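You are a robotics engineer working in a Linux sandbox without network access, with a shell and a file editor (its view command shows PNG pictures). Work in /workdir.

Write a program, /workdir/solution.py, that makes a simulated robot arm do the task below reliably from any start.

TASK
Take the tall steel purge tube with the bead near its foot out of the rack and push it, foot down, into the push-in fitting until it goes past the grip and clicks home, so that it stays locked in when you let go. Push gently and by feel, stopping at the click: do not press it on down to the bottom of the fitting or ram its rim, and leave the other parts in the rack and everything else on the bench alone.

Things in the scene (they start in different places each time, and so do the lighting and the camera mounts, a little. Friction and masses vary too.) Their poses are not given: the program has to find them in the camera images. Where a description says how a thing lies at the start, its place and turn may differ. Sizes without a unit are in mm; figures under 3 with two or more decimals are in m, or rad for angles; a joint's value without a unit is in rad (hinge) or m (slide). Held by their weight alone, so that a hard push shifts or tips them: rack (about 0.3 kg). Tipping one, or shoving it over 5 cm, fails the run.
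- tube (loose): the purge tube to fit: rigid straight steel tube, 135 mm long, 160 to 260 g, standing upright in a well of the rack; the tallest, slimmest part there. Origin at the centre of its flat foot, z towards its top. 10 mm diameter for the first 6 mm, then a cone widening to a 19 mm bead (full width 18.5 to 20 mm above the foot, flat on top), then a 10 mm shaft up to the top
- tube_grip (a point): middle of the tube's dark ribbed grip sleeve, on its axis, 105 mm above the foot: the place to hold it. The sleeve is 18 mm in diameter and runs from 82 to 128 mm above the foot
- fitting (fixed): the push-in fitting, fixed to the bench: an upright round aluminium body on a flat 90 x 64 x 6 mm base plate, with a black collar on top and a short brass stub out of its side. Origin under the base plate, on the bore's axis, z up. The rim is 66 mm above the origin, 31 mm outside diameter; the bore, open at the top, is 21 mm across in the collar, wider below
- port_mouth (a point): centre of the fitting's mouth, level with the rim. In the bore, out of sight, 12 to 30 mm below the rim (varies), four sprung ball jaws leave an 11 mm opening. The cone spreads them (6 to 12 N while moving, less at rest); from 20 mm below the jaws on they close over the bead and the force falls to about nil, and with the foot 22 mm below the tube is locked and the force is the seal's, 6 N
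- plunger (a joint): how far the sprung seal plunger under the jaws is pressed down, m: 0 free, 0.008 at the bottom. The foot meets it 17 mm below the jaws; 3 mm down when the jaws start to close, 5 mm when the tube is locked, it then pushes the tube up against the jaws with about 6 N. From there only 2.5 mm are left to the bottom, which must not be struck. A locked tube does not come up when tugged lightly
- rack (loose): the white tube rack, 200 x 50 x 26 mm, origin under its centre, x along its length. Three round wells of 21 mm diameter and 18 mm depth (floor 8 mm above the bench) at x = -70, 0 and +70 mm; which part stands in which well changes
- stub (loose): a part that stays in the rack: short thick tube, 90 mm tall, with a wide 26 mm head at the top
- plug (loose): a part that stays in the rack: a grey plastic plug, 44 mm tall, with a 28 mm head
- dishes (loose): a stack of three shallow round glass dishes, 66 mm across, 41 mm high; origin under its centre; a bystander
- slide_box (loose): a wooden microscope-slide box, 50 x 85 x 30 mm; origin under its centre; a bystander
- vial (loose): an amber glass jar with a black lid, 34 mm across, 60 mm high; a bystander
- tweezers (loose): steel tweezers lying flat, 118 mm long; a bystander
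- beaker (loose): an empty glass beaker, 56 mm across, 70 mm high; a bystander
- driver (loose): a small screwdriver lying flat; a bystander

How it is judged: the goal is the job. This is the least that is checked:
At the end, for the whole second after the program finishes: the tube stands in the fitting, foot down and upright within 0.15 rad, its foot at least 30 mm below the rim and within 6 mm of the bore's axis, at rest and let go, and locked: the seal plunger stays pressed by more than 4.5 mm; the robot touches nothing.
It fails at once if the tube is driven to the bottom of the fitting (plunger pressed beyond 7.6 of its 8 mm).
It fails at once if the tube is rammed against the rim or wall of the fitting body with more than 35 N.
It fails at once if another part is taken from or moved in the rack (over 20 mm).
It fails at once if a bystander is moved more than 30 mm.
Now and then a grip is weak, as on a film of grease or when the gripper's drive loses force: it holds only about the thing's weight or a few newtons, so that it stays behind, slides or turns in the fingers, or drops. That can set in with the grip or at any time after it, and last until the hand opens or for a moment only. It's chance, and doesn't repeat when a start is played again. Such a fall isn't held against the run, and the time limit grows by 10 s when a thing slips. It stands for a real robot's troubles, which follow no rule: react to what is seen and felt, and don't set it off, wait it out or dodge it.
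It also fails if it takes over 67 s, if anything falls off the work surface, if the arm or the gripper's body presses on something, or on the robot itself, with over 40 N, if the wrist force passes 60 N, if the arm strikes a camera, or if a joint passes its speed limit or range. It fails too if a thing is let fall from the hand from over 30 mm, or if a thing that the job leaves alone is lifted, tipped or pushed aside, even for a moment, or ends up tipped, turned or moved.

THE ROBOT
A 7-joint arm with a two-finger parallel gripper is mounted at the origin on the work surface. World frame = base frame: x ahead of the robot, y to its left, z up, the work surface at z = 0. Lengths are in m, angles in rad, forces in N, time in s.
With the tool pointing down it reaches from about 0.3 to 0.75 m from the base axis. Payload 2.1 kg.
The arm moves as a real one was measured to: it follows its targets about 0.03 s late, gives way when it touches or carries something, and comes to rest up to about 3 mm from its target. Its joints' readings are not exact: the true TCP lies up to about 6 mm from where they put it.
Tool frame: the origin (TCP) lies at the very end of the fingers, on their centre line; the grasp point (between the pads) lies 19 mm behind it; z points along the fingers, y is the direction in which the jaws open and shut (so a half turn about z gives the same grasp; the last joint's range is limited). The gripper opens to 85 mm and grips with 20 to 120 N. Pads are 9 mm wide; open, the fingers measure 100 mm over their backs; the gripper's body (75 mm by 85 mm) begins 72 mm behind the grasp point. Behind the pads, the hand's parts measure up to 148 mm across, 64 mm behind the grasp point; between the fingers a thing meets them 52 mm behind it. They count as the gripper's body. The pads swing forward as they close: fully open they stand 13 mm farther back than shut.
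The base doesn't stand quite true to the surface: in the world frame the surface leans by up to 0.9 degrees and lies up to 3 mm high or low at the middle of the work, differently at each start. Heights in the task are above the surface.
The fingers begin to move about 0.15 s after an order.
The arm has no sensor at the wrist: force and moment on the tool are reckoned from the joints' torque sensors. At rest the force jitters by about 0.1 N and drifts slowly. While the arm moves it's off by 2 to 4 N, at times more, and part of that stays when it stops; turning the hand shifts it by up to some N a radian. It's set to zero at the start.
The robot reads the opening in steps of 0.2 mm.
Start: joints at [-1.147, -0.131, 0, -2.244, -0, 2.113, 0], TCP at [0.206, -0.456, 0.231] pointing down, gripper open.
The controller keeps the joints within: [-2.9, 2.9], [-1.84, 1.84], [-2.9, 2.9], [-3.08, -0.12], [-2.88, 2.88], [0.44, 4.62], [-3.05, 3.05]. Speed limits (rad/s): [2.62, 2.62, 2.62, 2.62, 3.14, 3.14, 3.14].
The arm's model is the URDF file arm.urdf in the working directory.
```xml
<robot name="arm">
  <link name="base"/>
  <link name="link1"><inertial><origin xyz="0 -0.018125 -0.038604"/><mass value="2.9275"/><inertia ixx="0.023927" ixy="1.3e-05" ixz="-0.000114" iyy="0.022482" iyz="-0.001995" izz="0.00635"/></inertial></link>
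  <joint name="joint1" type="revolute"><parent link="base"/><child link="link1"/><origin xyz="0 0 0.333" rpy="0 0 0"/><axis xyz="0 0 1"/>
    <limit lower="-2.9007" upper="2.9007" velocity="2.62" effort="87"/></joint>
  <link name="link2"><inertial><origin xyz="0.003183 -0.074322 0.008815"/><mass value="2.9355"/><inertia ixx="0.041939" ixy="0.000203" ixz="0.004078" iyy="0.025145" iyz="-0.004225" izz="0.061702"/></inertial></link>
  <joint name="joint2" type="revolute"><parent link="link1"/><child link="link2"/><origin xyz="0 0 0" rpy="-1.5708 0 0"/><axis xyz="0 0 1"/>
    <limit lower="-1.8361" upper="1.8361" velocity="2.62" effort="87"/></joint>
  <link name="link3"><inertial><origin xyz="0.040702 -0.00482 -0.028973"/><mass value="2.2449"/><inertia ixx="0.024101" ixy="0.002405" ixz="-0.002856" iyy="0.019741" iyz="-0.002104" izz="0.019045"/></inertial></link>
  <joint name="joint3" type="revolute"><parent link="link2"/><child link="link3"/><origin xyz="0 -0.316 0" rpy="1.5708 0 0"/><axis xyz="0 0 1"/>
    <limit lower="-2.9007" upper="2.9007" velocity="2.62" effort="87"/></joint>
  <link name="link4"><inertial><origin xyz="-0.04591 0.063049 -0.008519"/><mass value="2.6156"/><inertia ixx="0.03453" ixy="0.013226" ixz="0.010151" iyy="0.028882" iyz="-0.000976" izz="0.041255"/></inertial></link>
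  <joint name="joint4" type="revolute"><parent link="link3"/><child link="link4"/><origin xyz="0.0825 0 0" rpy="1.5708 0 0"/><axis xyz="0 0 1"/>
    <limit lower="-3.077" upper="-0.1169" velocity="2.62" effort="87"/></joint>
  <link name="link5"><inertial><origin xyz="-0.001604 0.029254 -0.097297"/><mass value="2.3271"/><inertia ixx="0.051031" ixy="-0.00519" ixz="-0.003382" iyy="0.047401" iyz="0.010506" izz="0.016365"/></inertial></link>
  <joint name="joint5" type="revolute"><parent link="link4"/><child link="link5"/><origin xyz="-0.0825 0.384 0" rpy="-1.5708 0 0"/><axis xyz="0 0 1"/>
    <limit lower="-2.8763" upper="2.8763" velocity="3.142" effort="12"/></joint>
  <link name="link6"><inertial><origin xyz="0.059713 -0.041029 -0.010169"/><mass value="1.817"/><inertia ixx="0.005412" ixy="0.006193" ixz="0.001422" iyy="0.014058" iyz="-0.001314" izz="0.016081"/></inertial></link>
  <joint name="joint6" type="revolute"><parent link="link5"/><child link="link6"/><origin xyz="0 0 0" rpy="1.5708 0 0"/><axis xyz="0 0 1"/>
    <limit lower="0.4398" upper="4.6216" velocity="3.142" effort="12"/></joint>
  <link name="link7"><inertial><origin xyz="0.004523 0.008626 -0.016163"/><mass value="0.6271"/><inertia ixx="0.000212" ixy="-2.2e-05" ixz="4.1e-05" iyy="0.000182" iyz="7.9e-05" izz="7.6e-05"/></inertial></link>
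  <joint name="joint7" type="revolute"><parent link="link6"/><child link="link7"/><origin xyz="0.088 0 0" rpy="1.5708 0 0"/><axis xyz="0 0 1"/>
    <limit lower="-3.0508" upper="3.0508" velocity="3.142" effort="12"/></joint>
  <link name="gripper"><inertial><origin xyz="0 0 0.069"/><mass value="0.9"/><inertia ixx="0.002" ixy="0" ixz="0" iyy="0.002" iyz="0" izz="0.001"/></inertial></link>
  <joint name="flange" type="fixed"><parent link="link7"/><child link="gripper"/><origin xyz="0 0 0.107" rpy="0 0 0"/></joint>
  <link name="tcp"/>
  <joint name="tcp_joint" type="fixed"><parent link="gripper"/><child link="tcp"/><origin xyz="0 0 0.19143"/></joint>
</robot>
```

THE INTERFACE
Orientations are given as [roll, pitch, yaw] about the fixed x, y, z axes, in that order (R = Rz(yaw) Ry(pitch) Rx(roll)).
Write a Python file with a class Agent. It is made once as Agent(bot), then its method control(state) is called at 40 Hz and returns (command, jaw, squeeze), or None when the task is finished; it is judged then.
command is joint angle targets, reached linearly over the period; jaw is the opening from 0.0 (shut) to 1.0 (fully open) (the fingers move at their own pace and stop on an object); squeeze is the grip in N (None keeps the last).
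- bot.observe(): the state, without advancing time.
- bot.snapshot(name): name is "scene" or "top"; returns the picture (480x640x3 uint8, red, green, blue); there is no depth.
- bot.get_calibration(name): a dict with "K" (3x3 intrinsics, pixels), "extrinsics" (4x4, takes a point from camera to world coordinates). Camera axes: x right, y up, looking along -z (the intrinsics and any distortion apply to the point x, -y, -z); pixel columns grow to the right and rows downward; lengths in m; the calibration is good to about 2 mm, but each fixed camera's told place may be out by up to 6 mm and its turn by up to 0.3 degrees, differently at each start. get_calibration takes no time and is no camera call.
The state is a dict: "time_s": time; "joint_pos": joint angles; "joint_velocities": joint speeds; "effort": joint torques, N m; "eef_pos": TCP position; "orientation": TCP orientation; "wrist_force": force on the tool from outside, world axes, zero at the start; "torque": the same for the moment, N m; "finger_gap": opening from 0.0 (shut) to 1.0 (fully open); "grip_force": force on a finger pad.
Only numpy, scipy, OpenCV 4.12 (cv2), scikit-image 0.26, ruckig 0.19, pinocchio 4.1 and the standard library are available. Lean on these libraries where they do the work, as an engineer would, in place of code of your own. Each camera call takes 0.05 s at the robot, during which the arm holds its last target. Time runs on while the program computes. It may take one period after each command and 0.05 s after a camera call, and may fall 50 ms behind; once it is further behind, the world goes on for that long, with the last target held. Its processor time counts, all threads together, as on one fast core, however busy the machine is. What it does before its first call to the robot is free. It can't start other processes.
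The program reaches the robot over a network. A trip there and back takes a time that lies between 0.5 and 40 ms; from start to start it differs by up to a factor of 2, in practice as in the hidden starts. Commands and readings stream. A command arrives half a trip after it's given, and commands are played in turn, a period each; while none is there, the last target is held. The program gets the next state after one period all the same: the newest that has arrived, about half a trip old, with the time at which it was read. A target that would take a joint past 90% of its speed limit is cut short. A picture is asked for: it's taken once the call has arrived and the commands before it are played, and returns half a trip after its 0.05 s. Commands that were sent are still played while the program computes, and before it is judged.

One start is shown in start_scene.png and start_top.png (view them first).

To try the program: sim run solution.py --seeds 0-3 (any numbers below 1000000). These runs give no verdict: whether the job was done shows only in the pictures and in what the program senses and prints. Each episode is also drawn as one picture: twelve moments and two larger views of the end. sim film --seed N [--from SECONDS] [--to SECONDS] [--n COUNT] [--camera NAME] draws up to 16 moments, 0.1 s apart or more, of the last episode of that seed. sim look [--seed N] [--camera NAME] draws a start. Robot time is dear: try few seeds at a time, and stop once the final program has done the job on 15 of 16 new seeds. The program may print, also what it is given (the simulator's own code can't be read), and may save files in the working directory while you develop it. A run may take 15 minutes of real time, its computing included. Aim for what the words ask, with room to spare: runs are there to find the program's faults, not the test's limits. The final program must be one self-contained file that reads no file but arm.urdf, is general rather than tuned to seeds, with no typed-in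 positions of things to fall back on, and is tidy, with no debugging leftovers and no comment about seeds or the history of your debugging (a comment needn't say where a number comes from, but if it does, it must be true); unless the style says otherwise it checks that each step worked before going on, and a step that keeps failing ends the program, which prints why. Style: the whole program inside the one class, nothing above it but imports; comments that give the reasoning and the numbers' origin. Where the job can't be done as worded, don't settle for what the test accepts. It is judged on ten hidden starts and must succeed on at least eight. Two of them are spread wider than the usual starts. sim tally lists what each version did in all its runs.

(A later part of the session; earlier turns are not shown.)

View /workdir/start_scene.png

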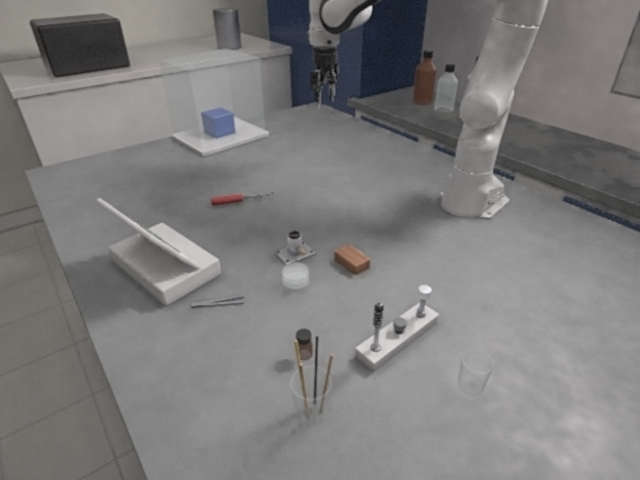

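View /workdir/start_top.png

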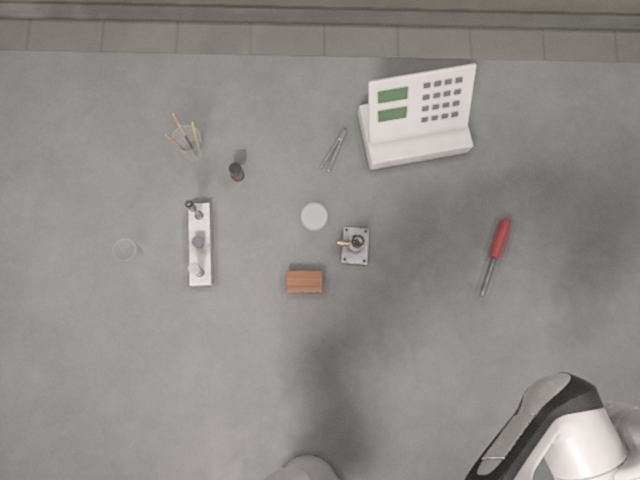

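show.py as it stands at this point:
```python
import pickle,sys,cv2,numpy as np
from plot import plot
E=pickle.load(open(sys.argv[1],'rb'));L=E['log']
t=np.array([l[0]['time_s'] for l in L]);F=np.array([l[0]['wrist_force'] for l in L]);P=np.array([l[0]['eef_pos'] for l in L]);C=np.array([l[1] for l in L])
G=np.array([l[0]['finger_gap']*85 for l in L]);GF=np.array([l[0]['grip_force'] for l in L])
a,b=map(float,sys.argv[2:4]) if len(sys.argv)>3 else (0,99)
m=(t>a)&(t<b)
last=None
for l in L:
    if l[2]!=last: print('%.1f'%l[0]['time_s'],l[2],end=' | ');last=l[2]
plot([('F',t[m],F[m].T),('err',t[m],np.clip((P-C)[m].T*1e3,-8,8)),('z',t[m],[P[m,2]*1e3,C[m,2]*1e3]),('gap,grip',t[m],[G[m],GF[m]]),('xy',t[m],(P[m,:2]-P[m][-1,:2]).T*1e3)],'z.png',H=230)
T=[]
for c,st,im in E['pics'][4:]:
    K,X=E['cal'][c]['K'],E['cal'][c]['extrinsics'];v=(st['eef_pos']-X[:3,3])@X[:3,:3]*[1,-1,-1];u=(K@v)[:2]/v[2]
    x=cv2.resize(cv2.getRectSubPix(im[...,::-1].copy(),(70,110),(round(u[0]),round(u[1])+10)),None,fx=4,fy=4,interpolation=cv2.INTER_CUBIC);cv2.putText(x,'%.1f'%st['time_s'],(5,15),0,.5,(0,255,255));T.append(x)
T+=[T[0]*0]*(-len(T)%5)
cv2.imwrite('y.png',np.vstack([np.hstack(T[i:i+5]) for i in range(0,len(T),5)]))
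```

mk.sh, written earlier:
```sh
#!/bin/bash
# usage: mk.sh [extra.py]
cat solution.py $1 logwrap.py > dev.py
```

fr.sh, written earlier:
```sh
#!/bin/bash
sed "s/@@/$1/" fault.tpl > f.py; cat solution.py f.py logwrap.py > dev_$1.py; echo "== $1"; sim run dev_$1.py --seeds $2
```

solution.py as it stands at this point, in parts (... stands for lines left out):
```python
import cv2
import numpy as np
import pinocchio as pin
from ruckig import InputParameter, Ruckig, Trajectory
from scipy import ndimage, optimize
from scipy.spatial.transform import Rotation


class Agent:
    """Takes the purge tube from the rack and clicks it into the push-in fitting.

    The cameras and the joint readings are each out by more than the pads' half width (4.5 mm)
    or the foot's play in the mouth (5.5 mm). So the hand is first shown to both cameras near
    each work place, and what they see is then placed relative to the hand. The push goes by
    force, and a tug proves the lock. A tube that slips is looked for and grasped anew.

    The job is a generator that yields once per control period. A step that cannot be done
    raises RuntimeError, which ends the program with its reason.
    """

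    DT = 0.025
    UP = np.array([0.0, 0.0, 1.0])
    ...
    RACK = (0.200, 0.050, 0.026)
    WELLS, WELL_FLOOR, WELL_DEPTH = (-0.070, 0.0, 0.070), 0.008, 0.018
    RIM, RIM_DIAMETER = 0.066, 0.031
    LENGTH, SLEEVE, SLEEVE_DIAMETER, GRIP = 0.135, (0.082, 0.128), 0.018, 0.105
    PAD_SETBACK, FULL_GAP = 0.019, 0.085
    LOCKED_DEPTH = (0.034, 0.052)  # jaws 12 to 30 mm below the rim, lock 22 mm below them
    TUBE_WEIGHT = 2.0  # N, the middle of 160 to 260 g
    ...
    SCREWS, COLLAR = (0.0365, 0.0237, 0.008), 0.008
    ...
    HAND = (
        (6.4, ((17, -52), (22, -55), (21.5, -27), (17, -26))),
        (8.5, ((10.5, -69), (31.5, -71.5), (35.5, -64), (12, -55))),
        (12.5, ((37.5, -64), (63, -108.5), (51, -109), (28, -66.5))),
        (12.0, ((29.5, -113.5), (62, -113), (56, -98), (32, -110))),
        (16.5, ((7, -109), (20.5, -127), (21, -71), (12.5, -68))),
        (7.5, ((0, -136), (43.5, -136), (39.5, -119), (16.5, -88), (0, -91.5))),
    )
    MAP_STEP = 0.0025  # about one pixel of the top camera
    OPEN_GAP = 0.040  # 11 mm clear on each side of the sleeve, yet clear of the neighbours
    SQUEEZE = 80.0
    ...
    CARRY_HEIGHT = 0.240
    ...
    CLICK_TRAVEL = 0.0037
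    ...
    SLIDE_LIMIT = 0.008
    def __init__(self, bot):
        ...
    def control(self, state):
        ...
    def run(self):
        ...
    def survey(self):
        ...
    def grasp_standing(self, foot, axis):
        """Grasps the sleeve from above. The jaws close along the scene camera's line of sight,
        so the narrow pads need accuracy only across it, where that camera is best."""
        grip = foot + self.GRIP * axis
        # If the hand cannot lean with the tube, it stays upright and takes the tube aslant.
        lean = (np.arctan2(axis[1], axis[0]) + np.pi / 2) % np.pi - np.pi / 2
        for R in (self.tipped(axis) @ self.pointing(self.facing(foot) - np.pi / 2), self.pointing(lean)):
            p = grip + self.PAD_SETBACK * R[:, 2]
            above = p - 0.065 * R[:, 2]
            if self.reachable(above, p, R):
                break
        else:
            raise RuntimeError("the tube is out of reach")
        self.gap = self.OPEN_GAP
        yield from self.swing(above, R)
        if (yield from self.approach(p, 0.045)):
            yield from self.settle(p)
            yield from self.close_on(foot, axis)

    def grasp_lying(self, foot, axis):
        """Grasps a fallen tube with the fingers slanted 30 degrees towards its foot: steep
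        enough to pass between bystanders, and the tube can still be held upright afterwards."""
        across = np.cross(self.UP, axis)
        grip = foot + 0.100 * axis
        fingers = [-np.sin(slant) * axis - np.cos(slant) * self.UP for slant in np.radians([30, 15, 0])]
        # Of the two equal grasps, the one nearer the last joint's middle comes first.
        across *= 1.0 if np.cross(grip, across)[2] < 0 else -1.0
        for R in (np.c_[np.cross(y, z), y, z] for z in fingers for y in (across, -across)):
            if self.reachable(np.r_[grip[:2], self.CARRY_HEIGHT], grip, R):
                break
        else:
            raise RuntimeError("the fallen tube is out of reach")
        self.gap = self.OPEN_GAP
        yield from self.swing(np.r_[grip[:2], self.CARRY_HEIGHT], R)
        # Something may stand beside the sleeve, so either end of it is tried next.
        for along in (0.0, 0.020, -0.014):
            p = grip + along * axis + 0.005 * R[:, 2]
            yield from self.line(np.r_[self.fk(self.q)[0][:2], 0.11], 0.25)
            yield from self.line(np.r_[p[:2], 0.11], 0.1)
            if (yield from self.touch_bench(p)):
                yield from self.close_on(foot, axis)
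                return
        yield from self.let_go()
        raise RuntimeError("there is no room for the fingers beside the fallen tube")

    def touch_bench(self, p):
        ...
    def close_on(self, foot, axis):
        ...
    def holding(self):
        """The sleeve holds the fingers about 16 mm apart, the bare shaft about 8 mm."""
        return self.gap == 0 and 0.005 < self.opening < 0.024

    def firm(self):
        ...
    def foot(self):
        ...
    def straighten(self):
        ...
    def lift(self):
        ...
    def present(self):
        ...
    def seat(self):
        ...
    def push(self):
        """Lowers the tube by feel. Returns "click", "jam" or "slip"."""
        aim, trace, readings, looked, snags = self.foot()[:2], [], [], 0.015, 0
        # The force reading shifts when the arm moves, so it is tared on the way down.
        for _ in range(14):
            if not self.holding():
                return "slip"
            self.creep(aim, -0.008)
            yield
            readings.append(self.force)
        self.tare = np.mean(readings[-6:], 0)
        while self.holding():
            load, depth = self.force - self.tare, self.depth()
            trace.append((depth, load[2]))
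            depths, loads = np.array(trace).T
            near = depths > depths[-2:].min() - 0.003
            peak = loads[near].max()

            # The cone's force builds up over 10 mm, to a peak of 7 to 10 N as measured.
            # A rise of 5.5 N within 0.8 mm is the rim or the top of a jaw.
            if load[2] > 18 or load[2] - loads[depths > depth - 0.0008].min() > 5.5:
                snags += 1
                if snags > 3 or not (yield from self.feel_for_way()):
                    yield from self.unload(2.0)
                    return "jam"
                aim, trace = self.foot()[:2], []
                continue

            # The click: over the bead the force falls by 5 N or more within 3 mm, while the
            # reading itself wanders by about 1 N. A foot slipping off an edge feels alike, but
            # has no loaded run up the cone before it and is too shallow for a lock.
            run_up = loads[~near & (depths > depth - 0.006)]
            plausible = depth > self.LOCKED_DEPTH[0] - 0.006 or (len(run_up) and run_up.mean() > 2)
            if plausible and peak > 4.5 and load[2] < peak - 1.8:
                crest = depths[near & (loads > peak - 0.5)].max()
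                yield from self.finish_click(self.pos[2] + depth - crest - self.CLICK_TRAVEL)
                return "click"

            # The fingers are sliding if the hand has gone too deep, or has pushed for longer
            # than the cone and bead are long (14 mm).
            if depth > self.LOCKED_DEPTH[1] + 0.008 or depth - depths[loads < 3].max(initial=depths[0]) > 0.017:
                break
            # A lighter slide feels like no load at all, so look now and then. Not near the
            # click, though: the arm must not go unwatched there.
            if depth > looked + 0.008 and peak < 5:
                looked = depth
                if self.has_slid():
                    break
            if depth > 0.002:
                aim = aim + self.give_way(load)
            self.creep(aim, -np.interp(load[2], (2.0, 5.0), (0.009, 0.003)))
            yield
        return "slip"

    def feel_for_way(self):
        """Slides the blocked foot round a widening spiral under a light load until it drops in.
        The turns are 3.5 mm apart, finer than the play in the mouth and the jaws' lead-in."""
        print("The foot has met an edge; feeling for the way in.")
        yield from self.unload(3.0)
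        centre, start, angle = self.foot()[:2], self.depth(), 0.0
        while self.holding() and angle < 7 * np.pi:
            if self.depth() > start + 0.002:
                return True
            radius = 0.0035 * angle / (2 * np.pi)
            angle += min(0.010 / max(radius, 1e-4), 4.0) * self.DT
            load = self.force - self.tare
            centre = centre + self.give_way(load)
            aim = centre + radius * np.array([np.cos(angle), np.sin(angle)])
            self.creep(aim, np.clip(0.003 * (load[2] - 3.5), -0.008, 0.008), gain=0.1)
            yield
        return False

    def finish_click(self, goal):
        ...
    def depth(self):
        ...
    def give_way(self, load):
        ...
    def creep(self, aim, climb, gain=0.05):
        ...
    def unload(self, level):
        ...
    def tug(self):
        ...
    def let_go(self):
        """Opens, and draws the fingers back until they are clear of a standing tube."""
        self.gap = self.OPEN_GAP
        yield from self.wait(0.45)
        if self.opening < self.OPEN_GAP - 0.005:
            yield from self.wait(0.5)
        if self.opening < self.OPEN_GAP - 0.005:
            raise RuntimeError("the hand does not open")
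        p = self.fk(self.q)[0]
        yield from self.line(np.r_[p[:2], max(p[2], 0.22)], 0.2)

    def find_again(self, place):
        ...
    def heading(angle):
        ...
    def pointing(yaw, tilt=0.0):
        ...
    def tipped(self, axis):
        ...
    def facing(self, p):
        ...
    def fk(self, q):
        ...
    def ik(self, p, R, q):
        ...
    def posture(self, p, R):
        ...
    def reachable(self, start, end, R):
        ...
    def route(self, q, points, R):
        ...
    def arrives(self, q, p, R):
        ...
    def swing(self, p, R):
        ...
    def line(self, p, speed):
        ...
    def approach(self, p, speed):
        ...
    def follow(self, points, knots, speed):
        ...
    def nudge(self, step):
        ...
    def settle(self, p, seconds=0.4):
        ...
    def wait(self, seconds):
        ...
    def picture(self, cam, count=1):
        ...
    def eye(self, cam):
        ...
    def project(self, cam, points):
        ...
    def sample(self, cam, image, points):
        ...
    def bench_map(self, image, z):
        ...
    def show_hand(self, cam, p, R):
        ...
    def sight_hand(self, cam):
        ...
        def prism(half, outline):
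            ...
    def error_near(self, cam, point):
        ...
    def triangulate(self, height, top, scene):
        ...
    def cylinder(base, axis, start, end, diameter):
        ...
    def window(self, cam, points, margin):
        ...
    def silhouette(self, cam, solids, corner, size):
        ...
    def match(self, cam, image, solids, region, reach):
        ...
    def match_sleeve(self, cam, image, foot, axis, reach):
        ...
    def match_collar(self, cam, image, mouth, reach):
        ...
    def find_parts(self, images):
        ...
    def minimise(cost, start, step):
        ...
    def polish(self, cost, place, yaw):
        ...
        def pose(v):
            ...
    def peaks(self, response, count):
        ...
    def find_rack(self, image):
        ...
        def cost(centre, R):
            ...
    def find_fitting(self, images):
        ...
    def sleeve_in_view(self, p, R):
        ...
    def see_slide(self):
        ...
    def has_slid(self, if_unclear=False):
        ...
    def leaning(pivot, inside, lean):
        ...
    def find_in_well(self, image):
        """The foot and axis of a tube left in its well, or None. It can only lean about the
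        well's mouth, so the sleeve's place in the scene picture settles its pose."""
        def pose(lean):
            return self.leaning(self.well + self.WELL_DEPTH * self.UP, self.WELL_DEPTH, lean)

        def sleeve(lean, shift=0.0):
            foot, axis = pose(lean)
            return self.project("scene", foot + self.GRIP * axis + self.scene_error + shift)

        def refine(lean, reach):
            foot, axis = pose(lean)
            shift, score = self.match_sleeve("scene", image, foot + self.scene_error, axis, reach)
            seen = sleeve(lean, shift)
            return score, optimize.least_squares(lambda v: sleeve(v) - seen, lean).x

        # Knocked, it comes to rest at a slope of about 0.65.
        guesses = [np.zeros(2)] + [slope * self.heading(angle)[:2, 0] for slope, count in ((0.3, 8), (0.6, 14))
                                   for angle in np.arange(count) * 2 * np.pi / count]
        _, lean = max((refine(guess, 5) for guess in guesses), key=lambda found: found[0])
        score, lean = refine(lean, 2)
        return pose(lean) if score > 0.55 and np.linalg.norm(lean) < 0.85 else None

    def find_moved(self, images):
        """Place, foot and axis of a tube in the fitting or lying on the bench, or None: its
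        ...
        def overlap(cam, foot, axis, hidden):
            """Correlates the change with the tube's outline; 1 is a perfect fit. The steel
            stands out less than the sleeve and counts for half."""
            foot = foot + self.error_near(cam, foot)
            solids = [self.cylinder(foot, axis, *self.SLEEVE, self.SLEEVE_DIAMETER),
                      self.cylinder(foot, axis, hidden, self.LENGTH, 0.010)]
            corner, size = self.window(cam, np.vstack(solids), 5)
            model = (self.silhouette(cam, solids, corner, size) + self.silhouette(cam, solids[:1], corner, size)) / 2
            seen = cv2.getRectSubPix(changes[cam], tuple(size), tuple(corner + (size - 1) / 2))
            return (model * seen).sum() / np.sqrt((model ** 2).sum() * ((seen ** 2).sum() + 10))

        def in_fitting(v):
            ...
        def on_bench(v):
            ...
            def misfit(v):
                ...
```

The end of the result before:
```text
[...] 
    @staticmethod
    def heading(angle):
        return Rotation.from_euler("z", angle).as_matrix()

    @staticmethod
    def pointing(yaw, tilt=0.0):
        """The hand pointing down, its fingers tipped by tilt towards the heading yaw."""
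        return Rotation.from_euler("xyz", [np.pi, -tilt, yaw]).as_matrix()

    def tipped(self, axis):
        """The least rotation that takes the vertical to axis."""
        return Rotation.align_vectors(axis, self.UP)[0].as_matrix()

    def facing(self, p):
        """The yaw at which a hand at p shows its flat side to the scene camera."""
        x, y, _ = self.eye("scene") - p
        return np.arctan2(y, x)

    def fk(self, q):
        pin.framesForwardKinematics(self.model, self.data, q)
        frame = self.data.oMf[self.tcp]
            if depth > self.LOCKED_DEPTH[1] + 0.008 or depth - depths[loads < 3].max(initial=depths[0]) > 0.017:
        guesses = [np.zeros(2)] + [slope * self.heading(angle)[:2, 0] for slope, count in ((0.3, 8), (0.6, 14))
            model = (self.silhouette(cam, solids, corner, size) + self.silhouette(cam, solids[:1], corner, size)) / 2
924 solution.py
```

```bash
cd /workdir; python - <<'E'
s=open('solution.py').read()
def rep(a,b):
    global s
    assert a in s,a
    s=s.replace(a,b)
rep("""are each out by more than the pads' half width (4.5 mm)
    or the foot's play in the mouth (5.5 mm). So the hand is first shown to both cameras near
    each work place, and what they see is then placed relative to the hand. The push goes by
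    force, and a tug proves the lock. A tube that slips is looked for and grasped anew.""","""can each be out by more than the pads' half width
    (4.5 mm) or the foot's play in the mouth (5.5 mm). So the hand is shown to both cameras near
    each work place, and what they see is then placed relative to the hand. The push goes by
    force, and a tug proves the lock. A tube that slips is looked for and grasped anew.""")
rep("The sleeve holds the fingers about 16 mm apart, the bare shaft about 8 mm.","Whether the shut fingers are held apart by the sleeve (18 mm) or the shaft (10 mm).")
rep('''            load = self.force - self.tare
            centre = centre''','''            load = self.force - self.tare
            if np.linalg.norm(load[:2]) > 10:  # hemmed in at the sides: not an edge underfoot
                break
            centre = centre''')
rep('''            if depth > self.LOCKED_DEPTH[1] + 0.008 or depth - depths[loads < 3].max(initial=depths[0]) > 0.017:
''','''            pushed = depth - depths[loads < 3].max(initial=depths[0])
            if depth > self.LOCKED_DEPTH[1] + 0.008 or pushed > 0.017:
''')
rep('''        # Knocked, it comes to rest at a slope of about 0.65.
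        guesses = [np.zeros(2)] + [slope * self.heading(angle)[:2, 0] for slope, count in ((0.3, 8), (0.6, 14))
                                   for angle in np.arange(count) * 2 * np.pi / count]
''','''        # A knocked tube was seen to come to rest at slopes of 0.7 to 0.8.
        guesses = [slope * self.heading(angle)[:2, 0] for slope, count in ((0.0, 1), (0.35, 8), (0.7, 16))
                   for angle in np.arange(count) * 2 * np.pi / count]
''')
rep("np.linalg.norm(lean) < 0.85","np.linalg.norm(lean) < 1.0")
rep("model = (self.silhouette(cam, solids, corner, size) + self.silhouette(cam, solids[:1], corner, size)) / 2","model = sum(self.silhouette(cam, drawn, corner, size) for drawn in (solids, solids[:1])) / 2")
rep('''        if self.opening < self.OPEN_GAP - 0.005:
            yield from self.wait(0.5)
''','')
rep("self.gap = self.OPEN_GAP\n        yield from self.wait(0.45)","self.gap = self.OPEN_GAP\n        yield from self.wait(0.45)\n        for _ in range(40):\n            if self.opening > self.OPEN_GAP - 0.005:\n                break\n            yield\n        else:\n            raise RuntimeError(\"the hand does not open\")")
rep('''        if self.opening < self.OPEN_GAP - 0.005:
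            raise RuntimeError("the hand does not open")
''','')
open('solution.py','w').write(s)
E
sed -n '/def let_go/,/def find_again/p' solution.py; ./fr.sh lean 17; ./mk.sh; sim run dev.py --seeds 100-103; python summ.py 4
```

View /workdir/x.png

```text
    def let_go(self):
        """Opens, and draws the fingers back until they are clear of a standing tube."""
        self.gap = self.OPEN_GAP
        yield from self.wait(0.45)
        for _ in range(40):
            if self.opening > self.OPEN_GAP - 0.005:
                break
            yield
        else:
            raise RuntimeError("the hand does not open")
        p = self.fk(self.q)[0]
        yield from self.line(np.r_[p[:2], max(p[2], 0.22)], 0.2)

    def find_again(self, place):
== lean
seed 17: ran (38.72 s, 0.8 s of it while the program computed)
  peaks (forces smoothed over 0.04 s; joint_speed as a share of its limit): {'wrist_N': 6.79, 'joint_speed': 0.46}
  printed:
    /workdir/logs/17978513163.pkl
    No firm hold on the tube; looking for it to grasp it again.
      found rack [551.9 162.6  15.5] [-0.408 -0.325  0.853] t 13.3
      push click depth 42.9 t 34.1
      tug locked t 35.9
    The tube is locked in the fitting.
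seed 17 drawn, picture: /workdir/pics/film_59_17.png
1 run
seed 100: ran (31.12 s, 0.28 s of it while the program computed)
  peaks (forces smoothed over 0.04 s; joint_speed as a share of its limit): {'wrist_N': 7.26, 'joint_speed': 0.46}
  printed:
    /workdir/logs/18029081377.pkl
    The tube is locked in the fitting.
seed 101: ran (32.45 s, 0.29 s of it while the program computed)
  peaks (forces smoothed over 0.04 s; joint_speed as a share of its limit): {'wrist_N': 6.47, 'joint_speed': 0.45}
  printed:
    /workdir/logs/18028816154.pkl
    The tube is locked in the fitting.
seed 102: ran (32.36 s, 0.53 s of it while the program computed)
  peaks (forces smoothed over 0.04 s; joint_speed as a share of its limit): {'wrist_N': 6.52, 'joint_speed': 0.45}
  printed:
    /workdir/logs/18028748214.pkl
    The tube is locked in the fitting.
seed 103: ran (29.95 s, 0.36 s of it while the program computed)
  peaks (forces smoothed over 0.04 s; joint_speed as a share of its limit): {'wrist_N': 6.15, 'joint_speed': 0.46}
  printed:
    /workdir/logs/18029130962.pkl
    The tube is locked in the fitting.
seed 100 drawn, picture: /workdir/pics/film_63_100.png
seed 101 drawn, picture: /workdir/pics/film_63_101.png
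seed 102 drawn, picture: /workdir/pics/film_63_102.png
seed 103 drawn, picture: /workdir/pics/film_63_103.png
4 run
logs/18028748214.pkl t=31.0 rackmove=[0.7 0.7] r=0.69 peak 8.4 N; past peak: deepest 4.61 rest 4.61 tug 3.27; seal 7.6; side max 3.7; xy moved [ 0.9 -2.8]; depth 41.1
logs/18028816154.pkl t=31.1 rackmove=[0.7 0.4] r=0.61 peak 7.5 N; past peak: deepest 4.40 rest 4.40 tug 3.30; seal 5.3; side max 2.4; xy moved [ 0.1 -0.2]; depth 54.1
logs/18029081377.pkl t=29.8 rackmove=[0.3 0.2] r=0.64 peak 7.6 N; past peak: deepest 4.46 rest 4.31 tug 3.73; seal 5.9; side max 2.4; xy moved [0.5 0.1]; depth 44.6
logs/18029130962.pkl t=28.6 rackmove=[-1.   1.4] r=0.65 peak 6.9 N; past peak: deepest 4.21 rest 4.18 tug 3.02; seal 6.0; side max 3.6; xy moved [-0.1 -0.5]; depth 38.7
```

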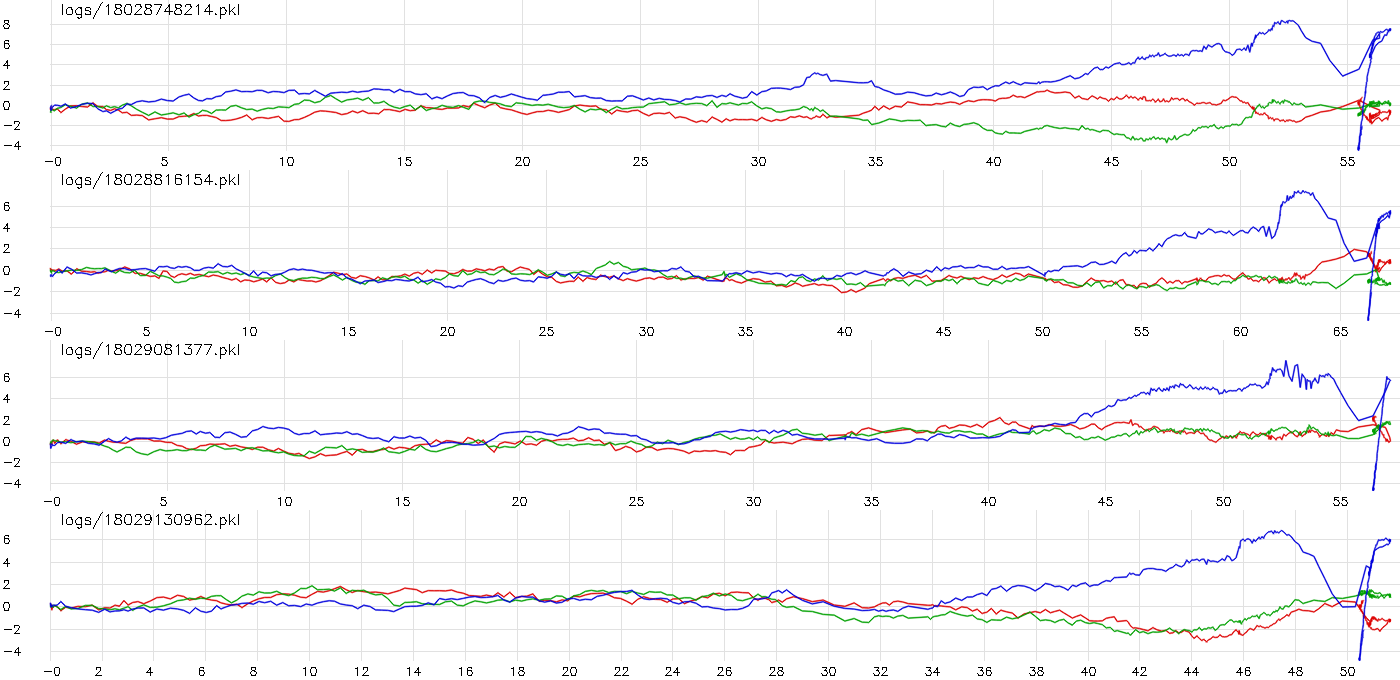

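```bash
cd /workdir; python show.py logs/18029081377.pkl 21 29; python -c "
import pickle;print([round(p[1]['time_s'],2) for p in pickle.load(open('logs/18029081377.pkl','rb'))['pics']])"
```

View /workdir/z.png

```text
0.0 run/survey/show_hand/swing/follow | 2.3 run/survey/show_hand/sight_hand/wait | 2.6 run/survey/show_hand/swing/follow | 3.7 run/survey/show_hand/sight_hand/wait | 4.0 run/survey/show_hand/swing/follow | 5.8 run/survey/show_hand/sight_hand/wait | 6.1 run/grasp_standing/swing/follow | 7.8 run/grasp_standing/approach | 9.7 run/grasp_standing/settle/wait | 9.8 run/grasp_standing/settle | 10.2 run/grasp_standing/close_on | 10.7 run/grasp_standing/close_on/wait | 11.2 run/lift/approach | 12.2 run/lift/line/follow | 13.2 run/lift/wait | 13.3 run/present/swing/follow | 15.3 run/present/sight_hand/wait | 15.6 run/present/line/follow | 16.8 run/present/settle/wait | 16.9 run/present/settle | 17.2 run/seat/push | 25.7 run/seat/push/finish_click/wait | 25.9 run/seat/push/finish_click | 26.6 run/seat/push/finish_click/wait | 26.8 run/seat/tug | 27.8 run/seat/tug/wait | 28.0 run/seat/tug/unload | 28.3 run/let_go/wait | 28.8 run/let_go/line/follow | 29.8 run | [0.06, 0.13, 0.2, 0.27, 2.69, 4.12, 6.16, 15.7, 15.77, 21.22, 22.23, 26.82]
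```

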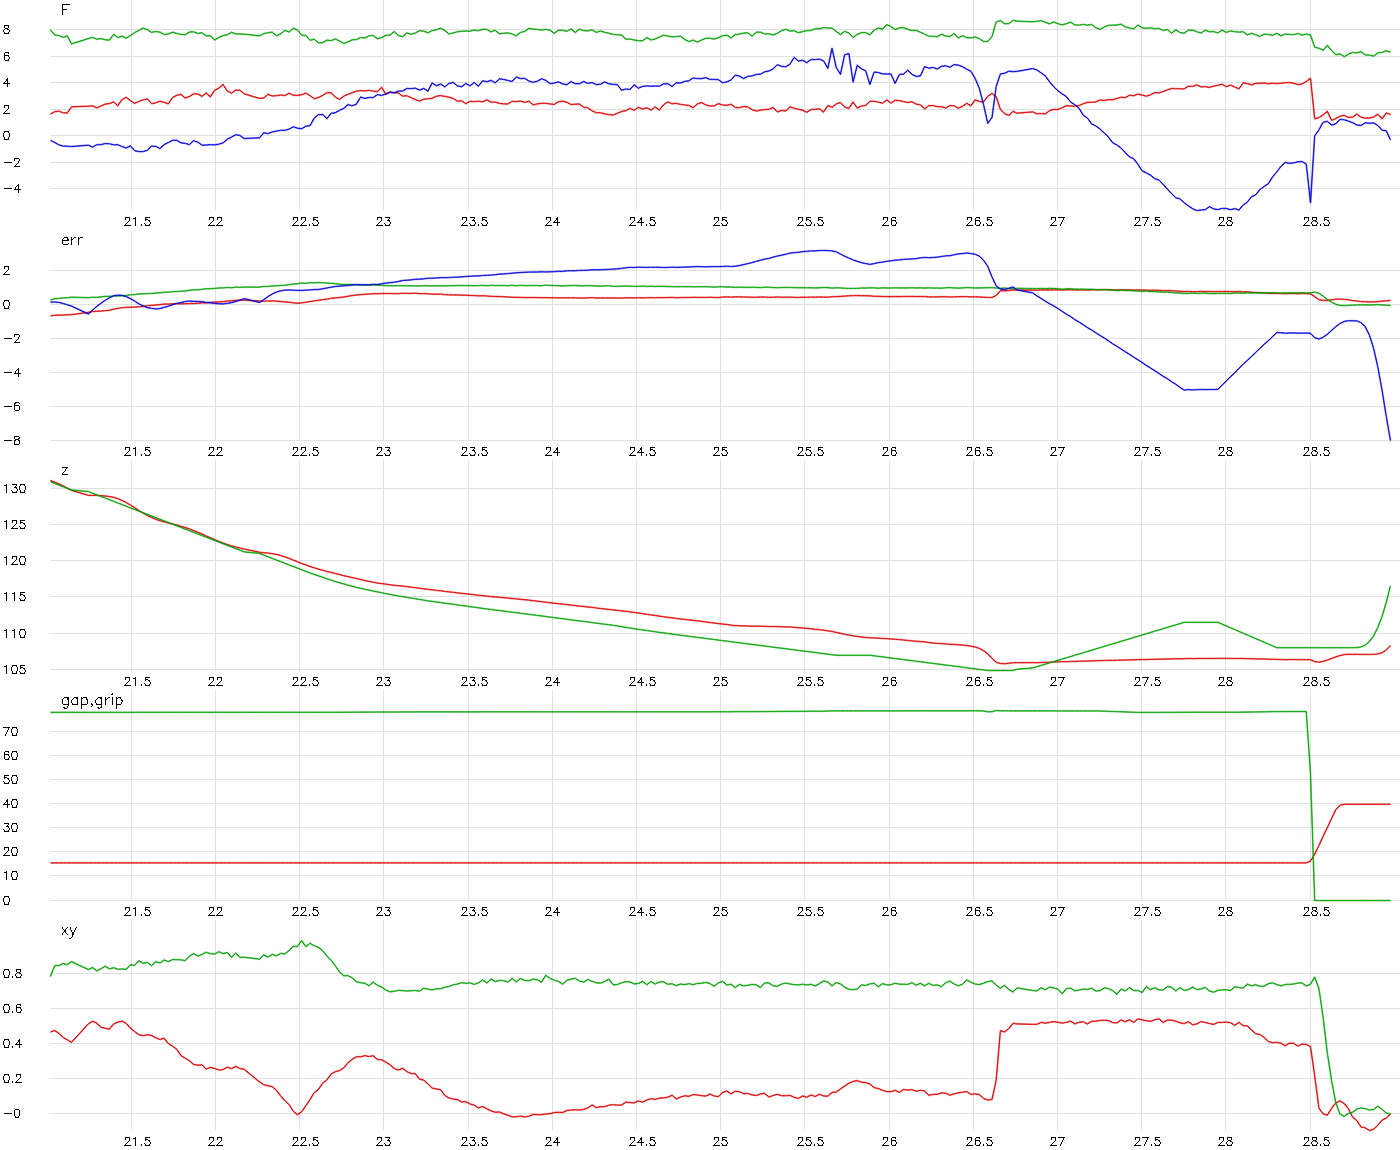

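```bash
cd /workdir; sim run solution.py --seeds 200-207 | grep -v drawn; sim run solution.py --seeds 208-215 | grep -v drawn
```

```text
seed 200: ran (31.97 s, 0.41 s of it while the program computed)
  peaks (forces smoothed over 0.04 s; joint_speed as a share of its limit): {'wrist_N': 8.04, 'joint_speed': 0.45}
  printed:
    The tube is locked in the fitting.
seed 201: ran (31.82 s, 0.42 s of it while the program computed)
  peaks (forces smoothed over 0.04 s; joint_speed as a share of its limit): {'wrist_N': 7.79, 'joint_speed': 0.45}
  printed:
    The tube is locked in the fitting.
seed 202: ran (32.05 s, 0.42 s of it while the program computed)
  peaks (forces smoothed over 0.04 s; joint_speed as a share of its limit): {'wrist_N': 6.77, 'joint_speed': 0.45}
  printed:
    The tube is locked in the fitting.
seed 203: ran (32.15 s, 0.42 s of it while the program computed)
  peaks (forces smoothed over 0.04 s; joint_speed as a share of its limit): {'wrist_N': 7.44, 'joint_speed': 0.45}
  printed:
    The tube is locked in the fitting.
seed 204: ran (32.6 s, 0.46 s of it while the program computed)
  peaks (forces smoothed over 0.04 s; joint_speed as a share of its limit): {'wrist_N': 7.5, 'joint_speed': 0.45}
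  printed:
    The tube is locked in the fitting.
seed 205: ran (32.99 s, 0.49 s of it while the program computed)
  peaks (forces smoothed over 0.04 s; joint_speed as a share of its limit): {'wrist_N': 7.8, 'joint_speed': 0.45}
  printed:
    The tube is locked in the fitting.
seed 206: ran (32.4 s, 0.41 s of it while the program computed)
  peaks (forces smoothed over 0.04 s; joint_speed as a share of its limit): {'wrist_N': 6.19, 'joint_speed': 0.45}
  printed:
    The tube is locked in the fitting.
seed 207: ran (32.47 s, 0.36 s of it while the program computed)
  peaks (forces smoothed over 0.04 s; joint_speed as a share of its limit): {'wrist_N': 6.23, 'joint_speed': 0.45}
  printed:
    The tube is locked in the fitting.
8 run
seed 208: ran (33.52 s, 0.45 s of it while the program computed)
  peaks (forces smoothed over 0.04 s; joint_speed as a share of its limit): {'wrist_N': 7.47, 'joint_speed': 0.45}
  printed:
    The tube is locked in the fitting.
seed 209: ran (33.49 s, 0.42 s of it while the program computed)
  peaks (forces smoothed over 0.04 s; joint_speed as a share of its limit): {'wrist_N': 7.61, 'joint_speed': 0.45}
  printed:
    The tube is locked in the fitting.
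seed 210: ran (31.58 s, 0.46 s of it while the program computed)
  peaks (forces smoothed over 0.04 s; joint_speed as a share of its limit): {'wrist_N': 5.82, 'joint_speed': 0.45}
  printed:
    The tube is locked in the fitting.
seed 211: ran (32.02 s, 0.27 s of it while the program computed)
  peaks (forces smoothed over 0.04 s; joint_speed as a share of its limit): {'wrist_N': 5.79, 'joint_speed': 0.45}
  printed:
    The tube is locked in the fitting.
seed 212: ran (30.79 s, 0.37 s of it while the program computed)
  peaks (forces smoothed over 0.04 s; joint_speed as a share of its limit): {'wrist_N': 6.74, 'joint_speed': 0.46}
  printed:
    The tube is locked in the fitting.
seed 213: ran (29.21 s, 0.36 s of it while the program computed)
  peaks (forces smoothed over 0.04 s; joint_speed as a share of its limit): {'wrist_N': 6.78, 'joint_speed': 0.45}
  printed:
    The tube is locked in the fitting.
seed 214: ran (41.19 s, 0.41 s of it while the program computed)
  peaks (forces smoothed over 0.04 s; joint_speed as a share of its limit): {'wrist_N': 7.23, 'joint_speed': 0.46}
  printed:
    No firm hold on the tube; looking for it to grasp it again.
    The tube is locked in the fitting.
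seed 215: ran (30.15 s, 0.42 s of it while the program computed)
  peaks (forces smoothed over 0.04 s; joint_speed as a share of its limit): {'wrist_N': 5.22, 'joint_speed': 0.46}
  printed:
    The tube is locked in the fitting.
8 run
```

```bash
cd /workdir; python - <<'E'
import cv2,glob,numpy as np
T=[]
for s in range(200,216):
    im=cv2.imread(glob.glob(f'pics/film_*_{s}.png')[0])[675:,600:]
    x=cv2.resize(im[140:380,170:470],None,fx=1.3,fy=1.3,interpolation=cv2.INTER_CUBIC);cv2.putText(x,str(s),(5,15),0,.5,(0,255,255));T.append(x)
cv2.imwrite('z.png',np.vstack([np.hstack(T[i:i+4]) for i in range(0,16,4)]))
E
cp pics/film_*_214.png y.png; sim tally | tail -30; grep -n -i "seed\|debug" solution.py
```

View /workdir/z.png

View /workdir/y.png

```text
versions 1-18: 49 runs
version 19, dev_push.py: 1 runs, on seeds 10; peak wrist force 8 N, highest fall 5 mm, largest shift of a thing to be left alone 0 mm
version 20, dev_lean.py: 1 runs, on seeds 13; peak wrist force 3 N, highest fall 0 mm, largest shift of a thing to be left alone 0 mm
version 21, dev_lean.py: 1 runs, on seeds 13; peak wrist force 5 N, highest fall 3 mm, largest shift of a thing to be left alone 10 mm
version 22, dev_push.py: 1 runs, on seeds 14; peak wrist force 7 N, highest fall 0 mm, largest shift of a thing to be left alone 0 mm
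version 23, dev_tug.py: 1 runs, on seeds 12; peak wrist force 6 N, highest fall 0 mm, largest shift of a thing to be left alone 0 mm
version 24, dev_drop18.py: 1 runs, on seeds 15; peak wrist force 8 N, highest fall 110 mm, largest shift of a thing to be left alone 31 mm
version 25, dev_lean.py: 1 runs, on seeds 13; peak wrist force 7 N, highest fall 0 mm, largest shift of a thing to be left alone 0 mm
version 26, dev_drop18.py: 1 runs, on seeds 15; peak wrist force 8 N, highest fall 98 mm, largest shift of a thing to be left alone 29 mm
version 27, dev_drop40.py: 1 runs, on seeds 16; peak wrist force 6 N, highest fall 36 mm, largest shift of a thing to be left alone 0 mm
version 28, dev_lean.py: 1 runs, on seeds 17; peak wrist force 7 N, highest fall 0 mm, largest shift of a thing to be left alone 4 mm
version 29, dev.py: 4 runs, on seeds 100-103; peak wrist force 7 N, highest fall 0 mm, largest shift of a thing to be left alone 0 mm
version 30, solution.py as it stands: 16 runs, on seeds 200-215; peak wrist force 8 N, highest fall 0 mm, largest shift of a thing to be left alone 0 mm
```

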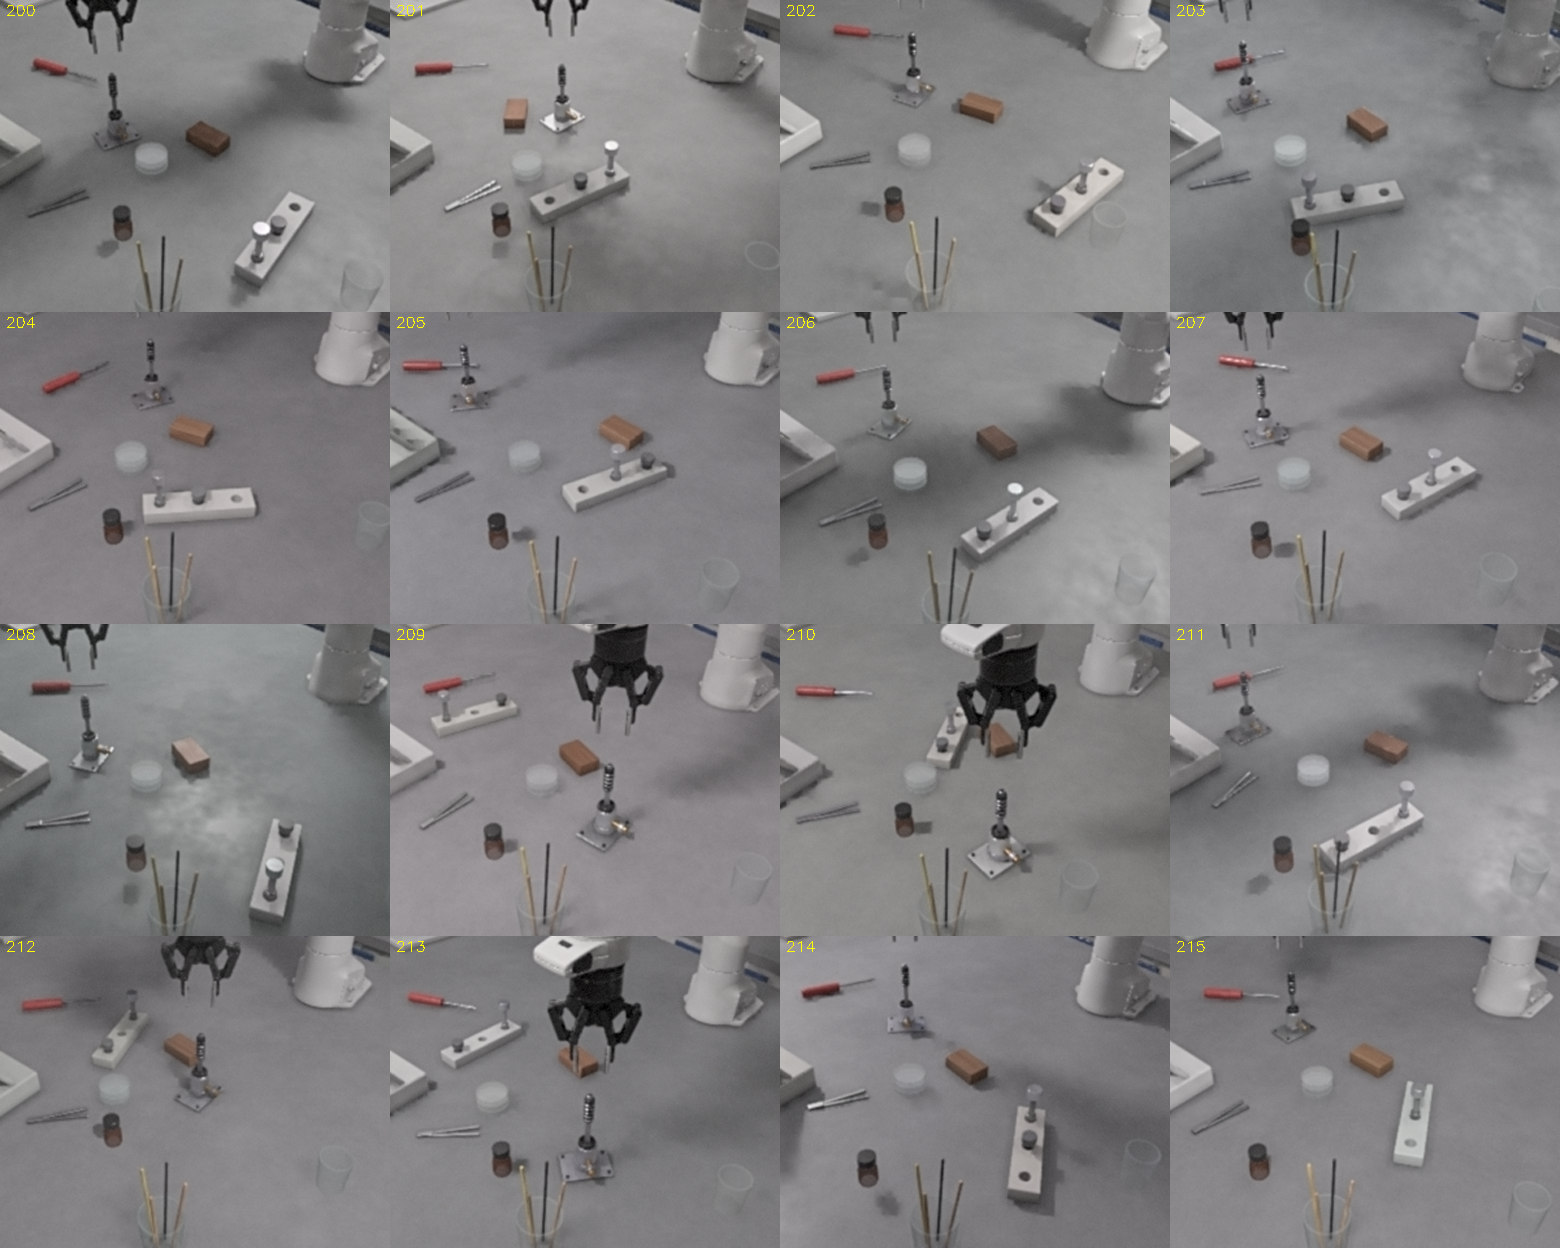

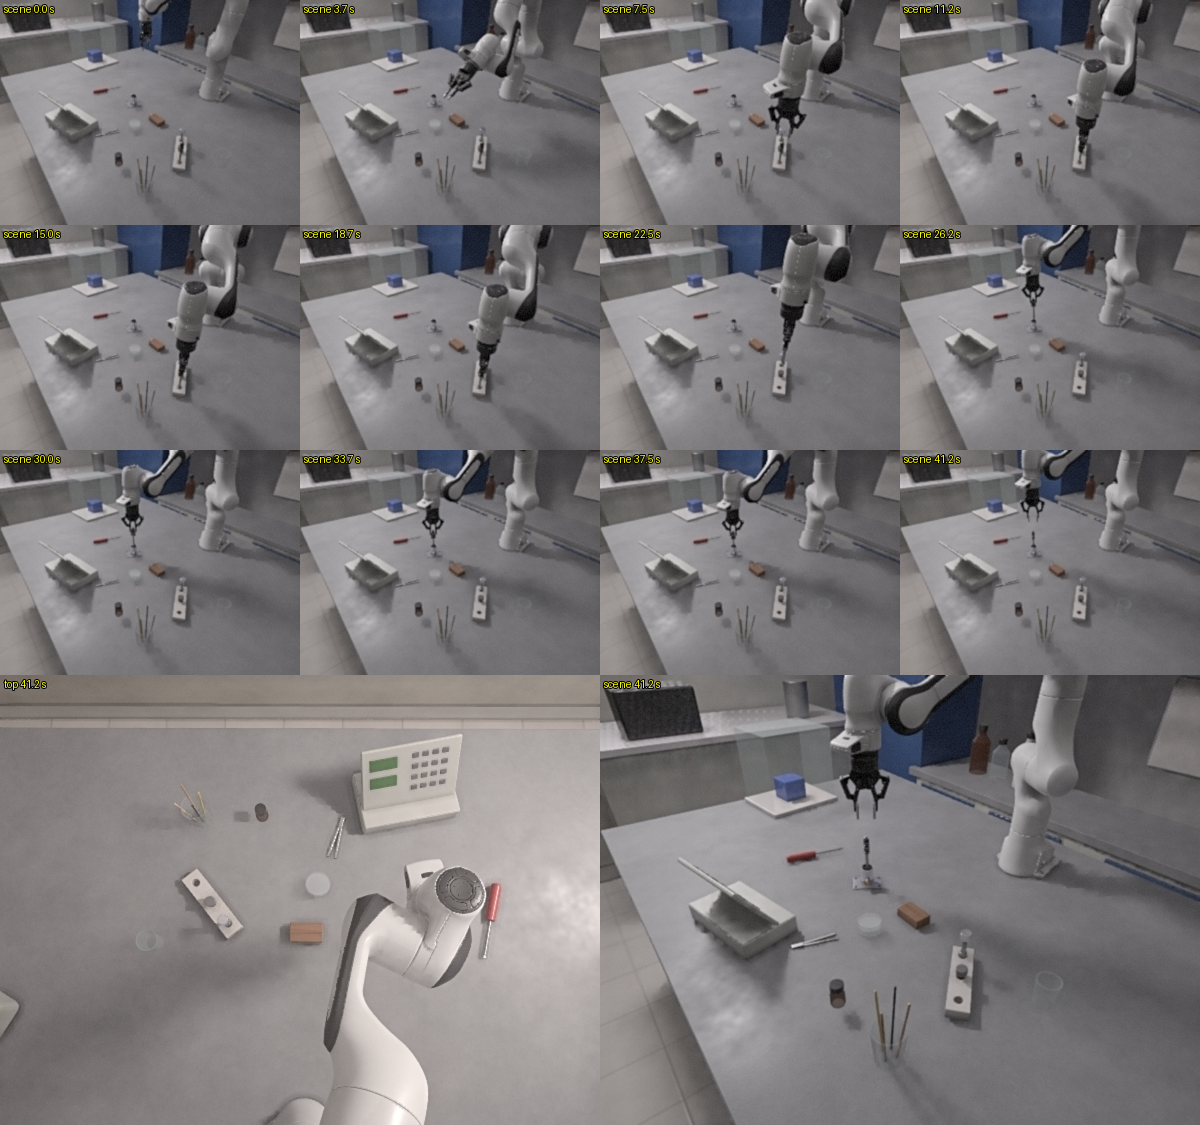

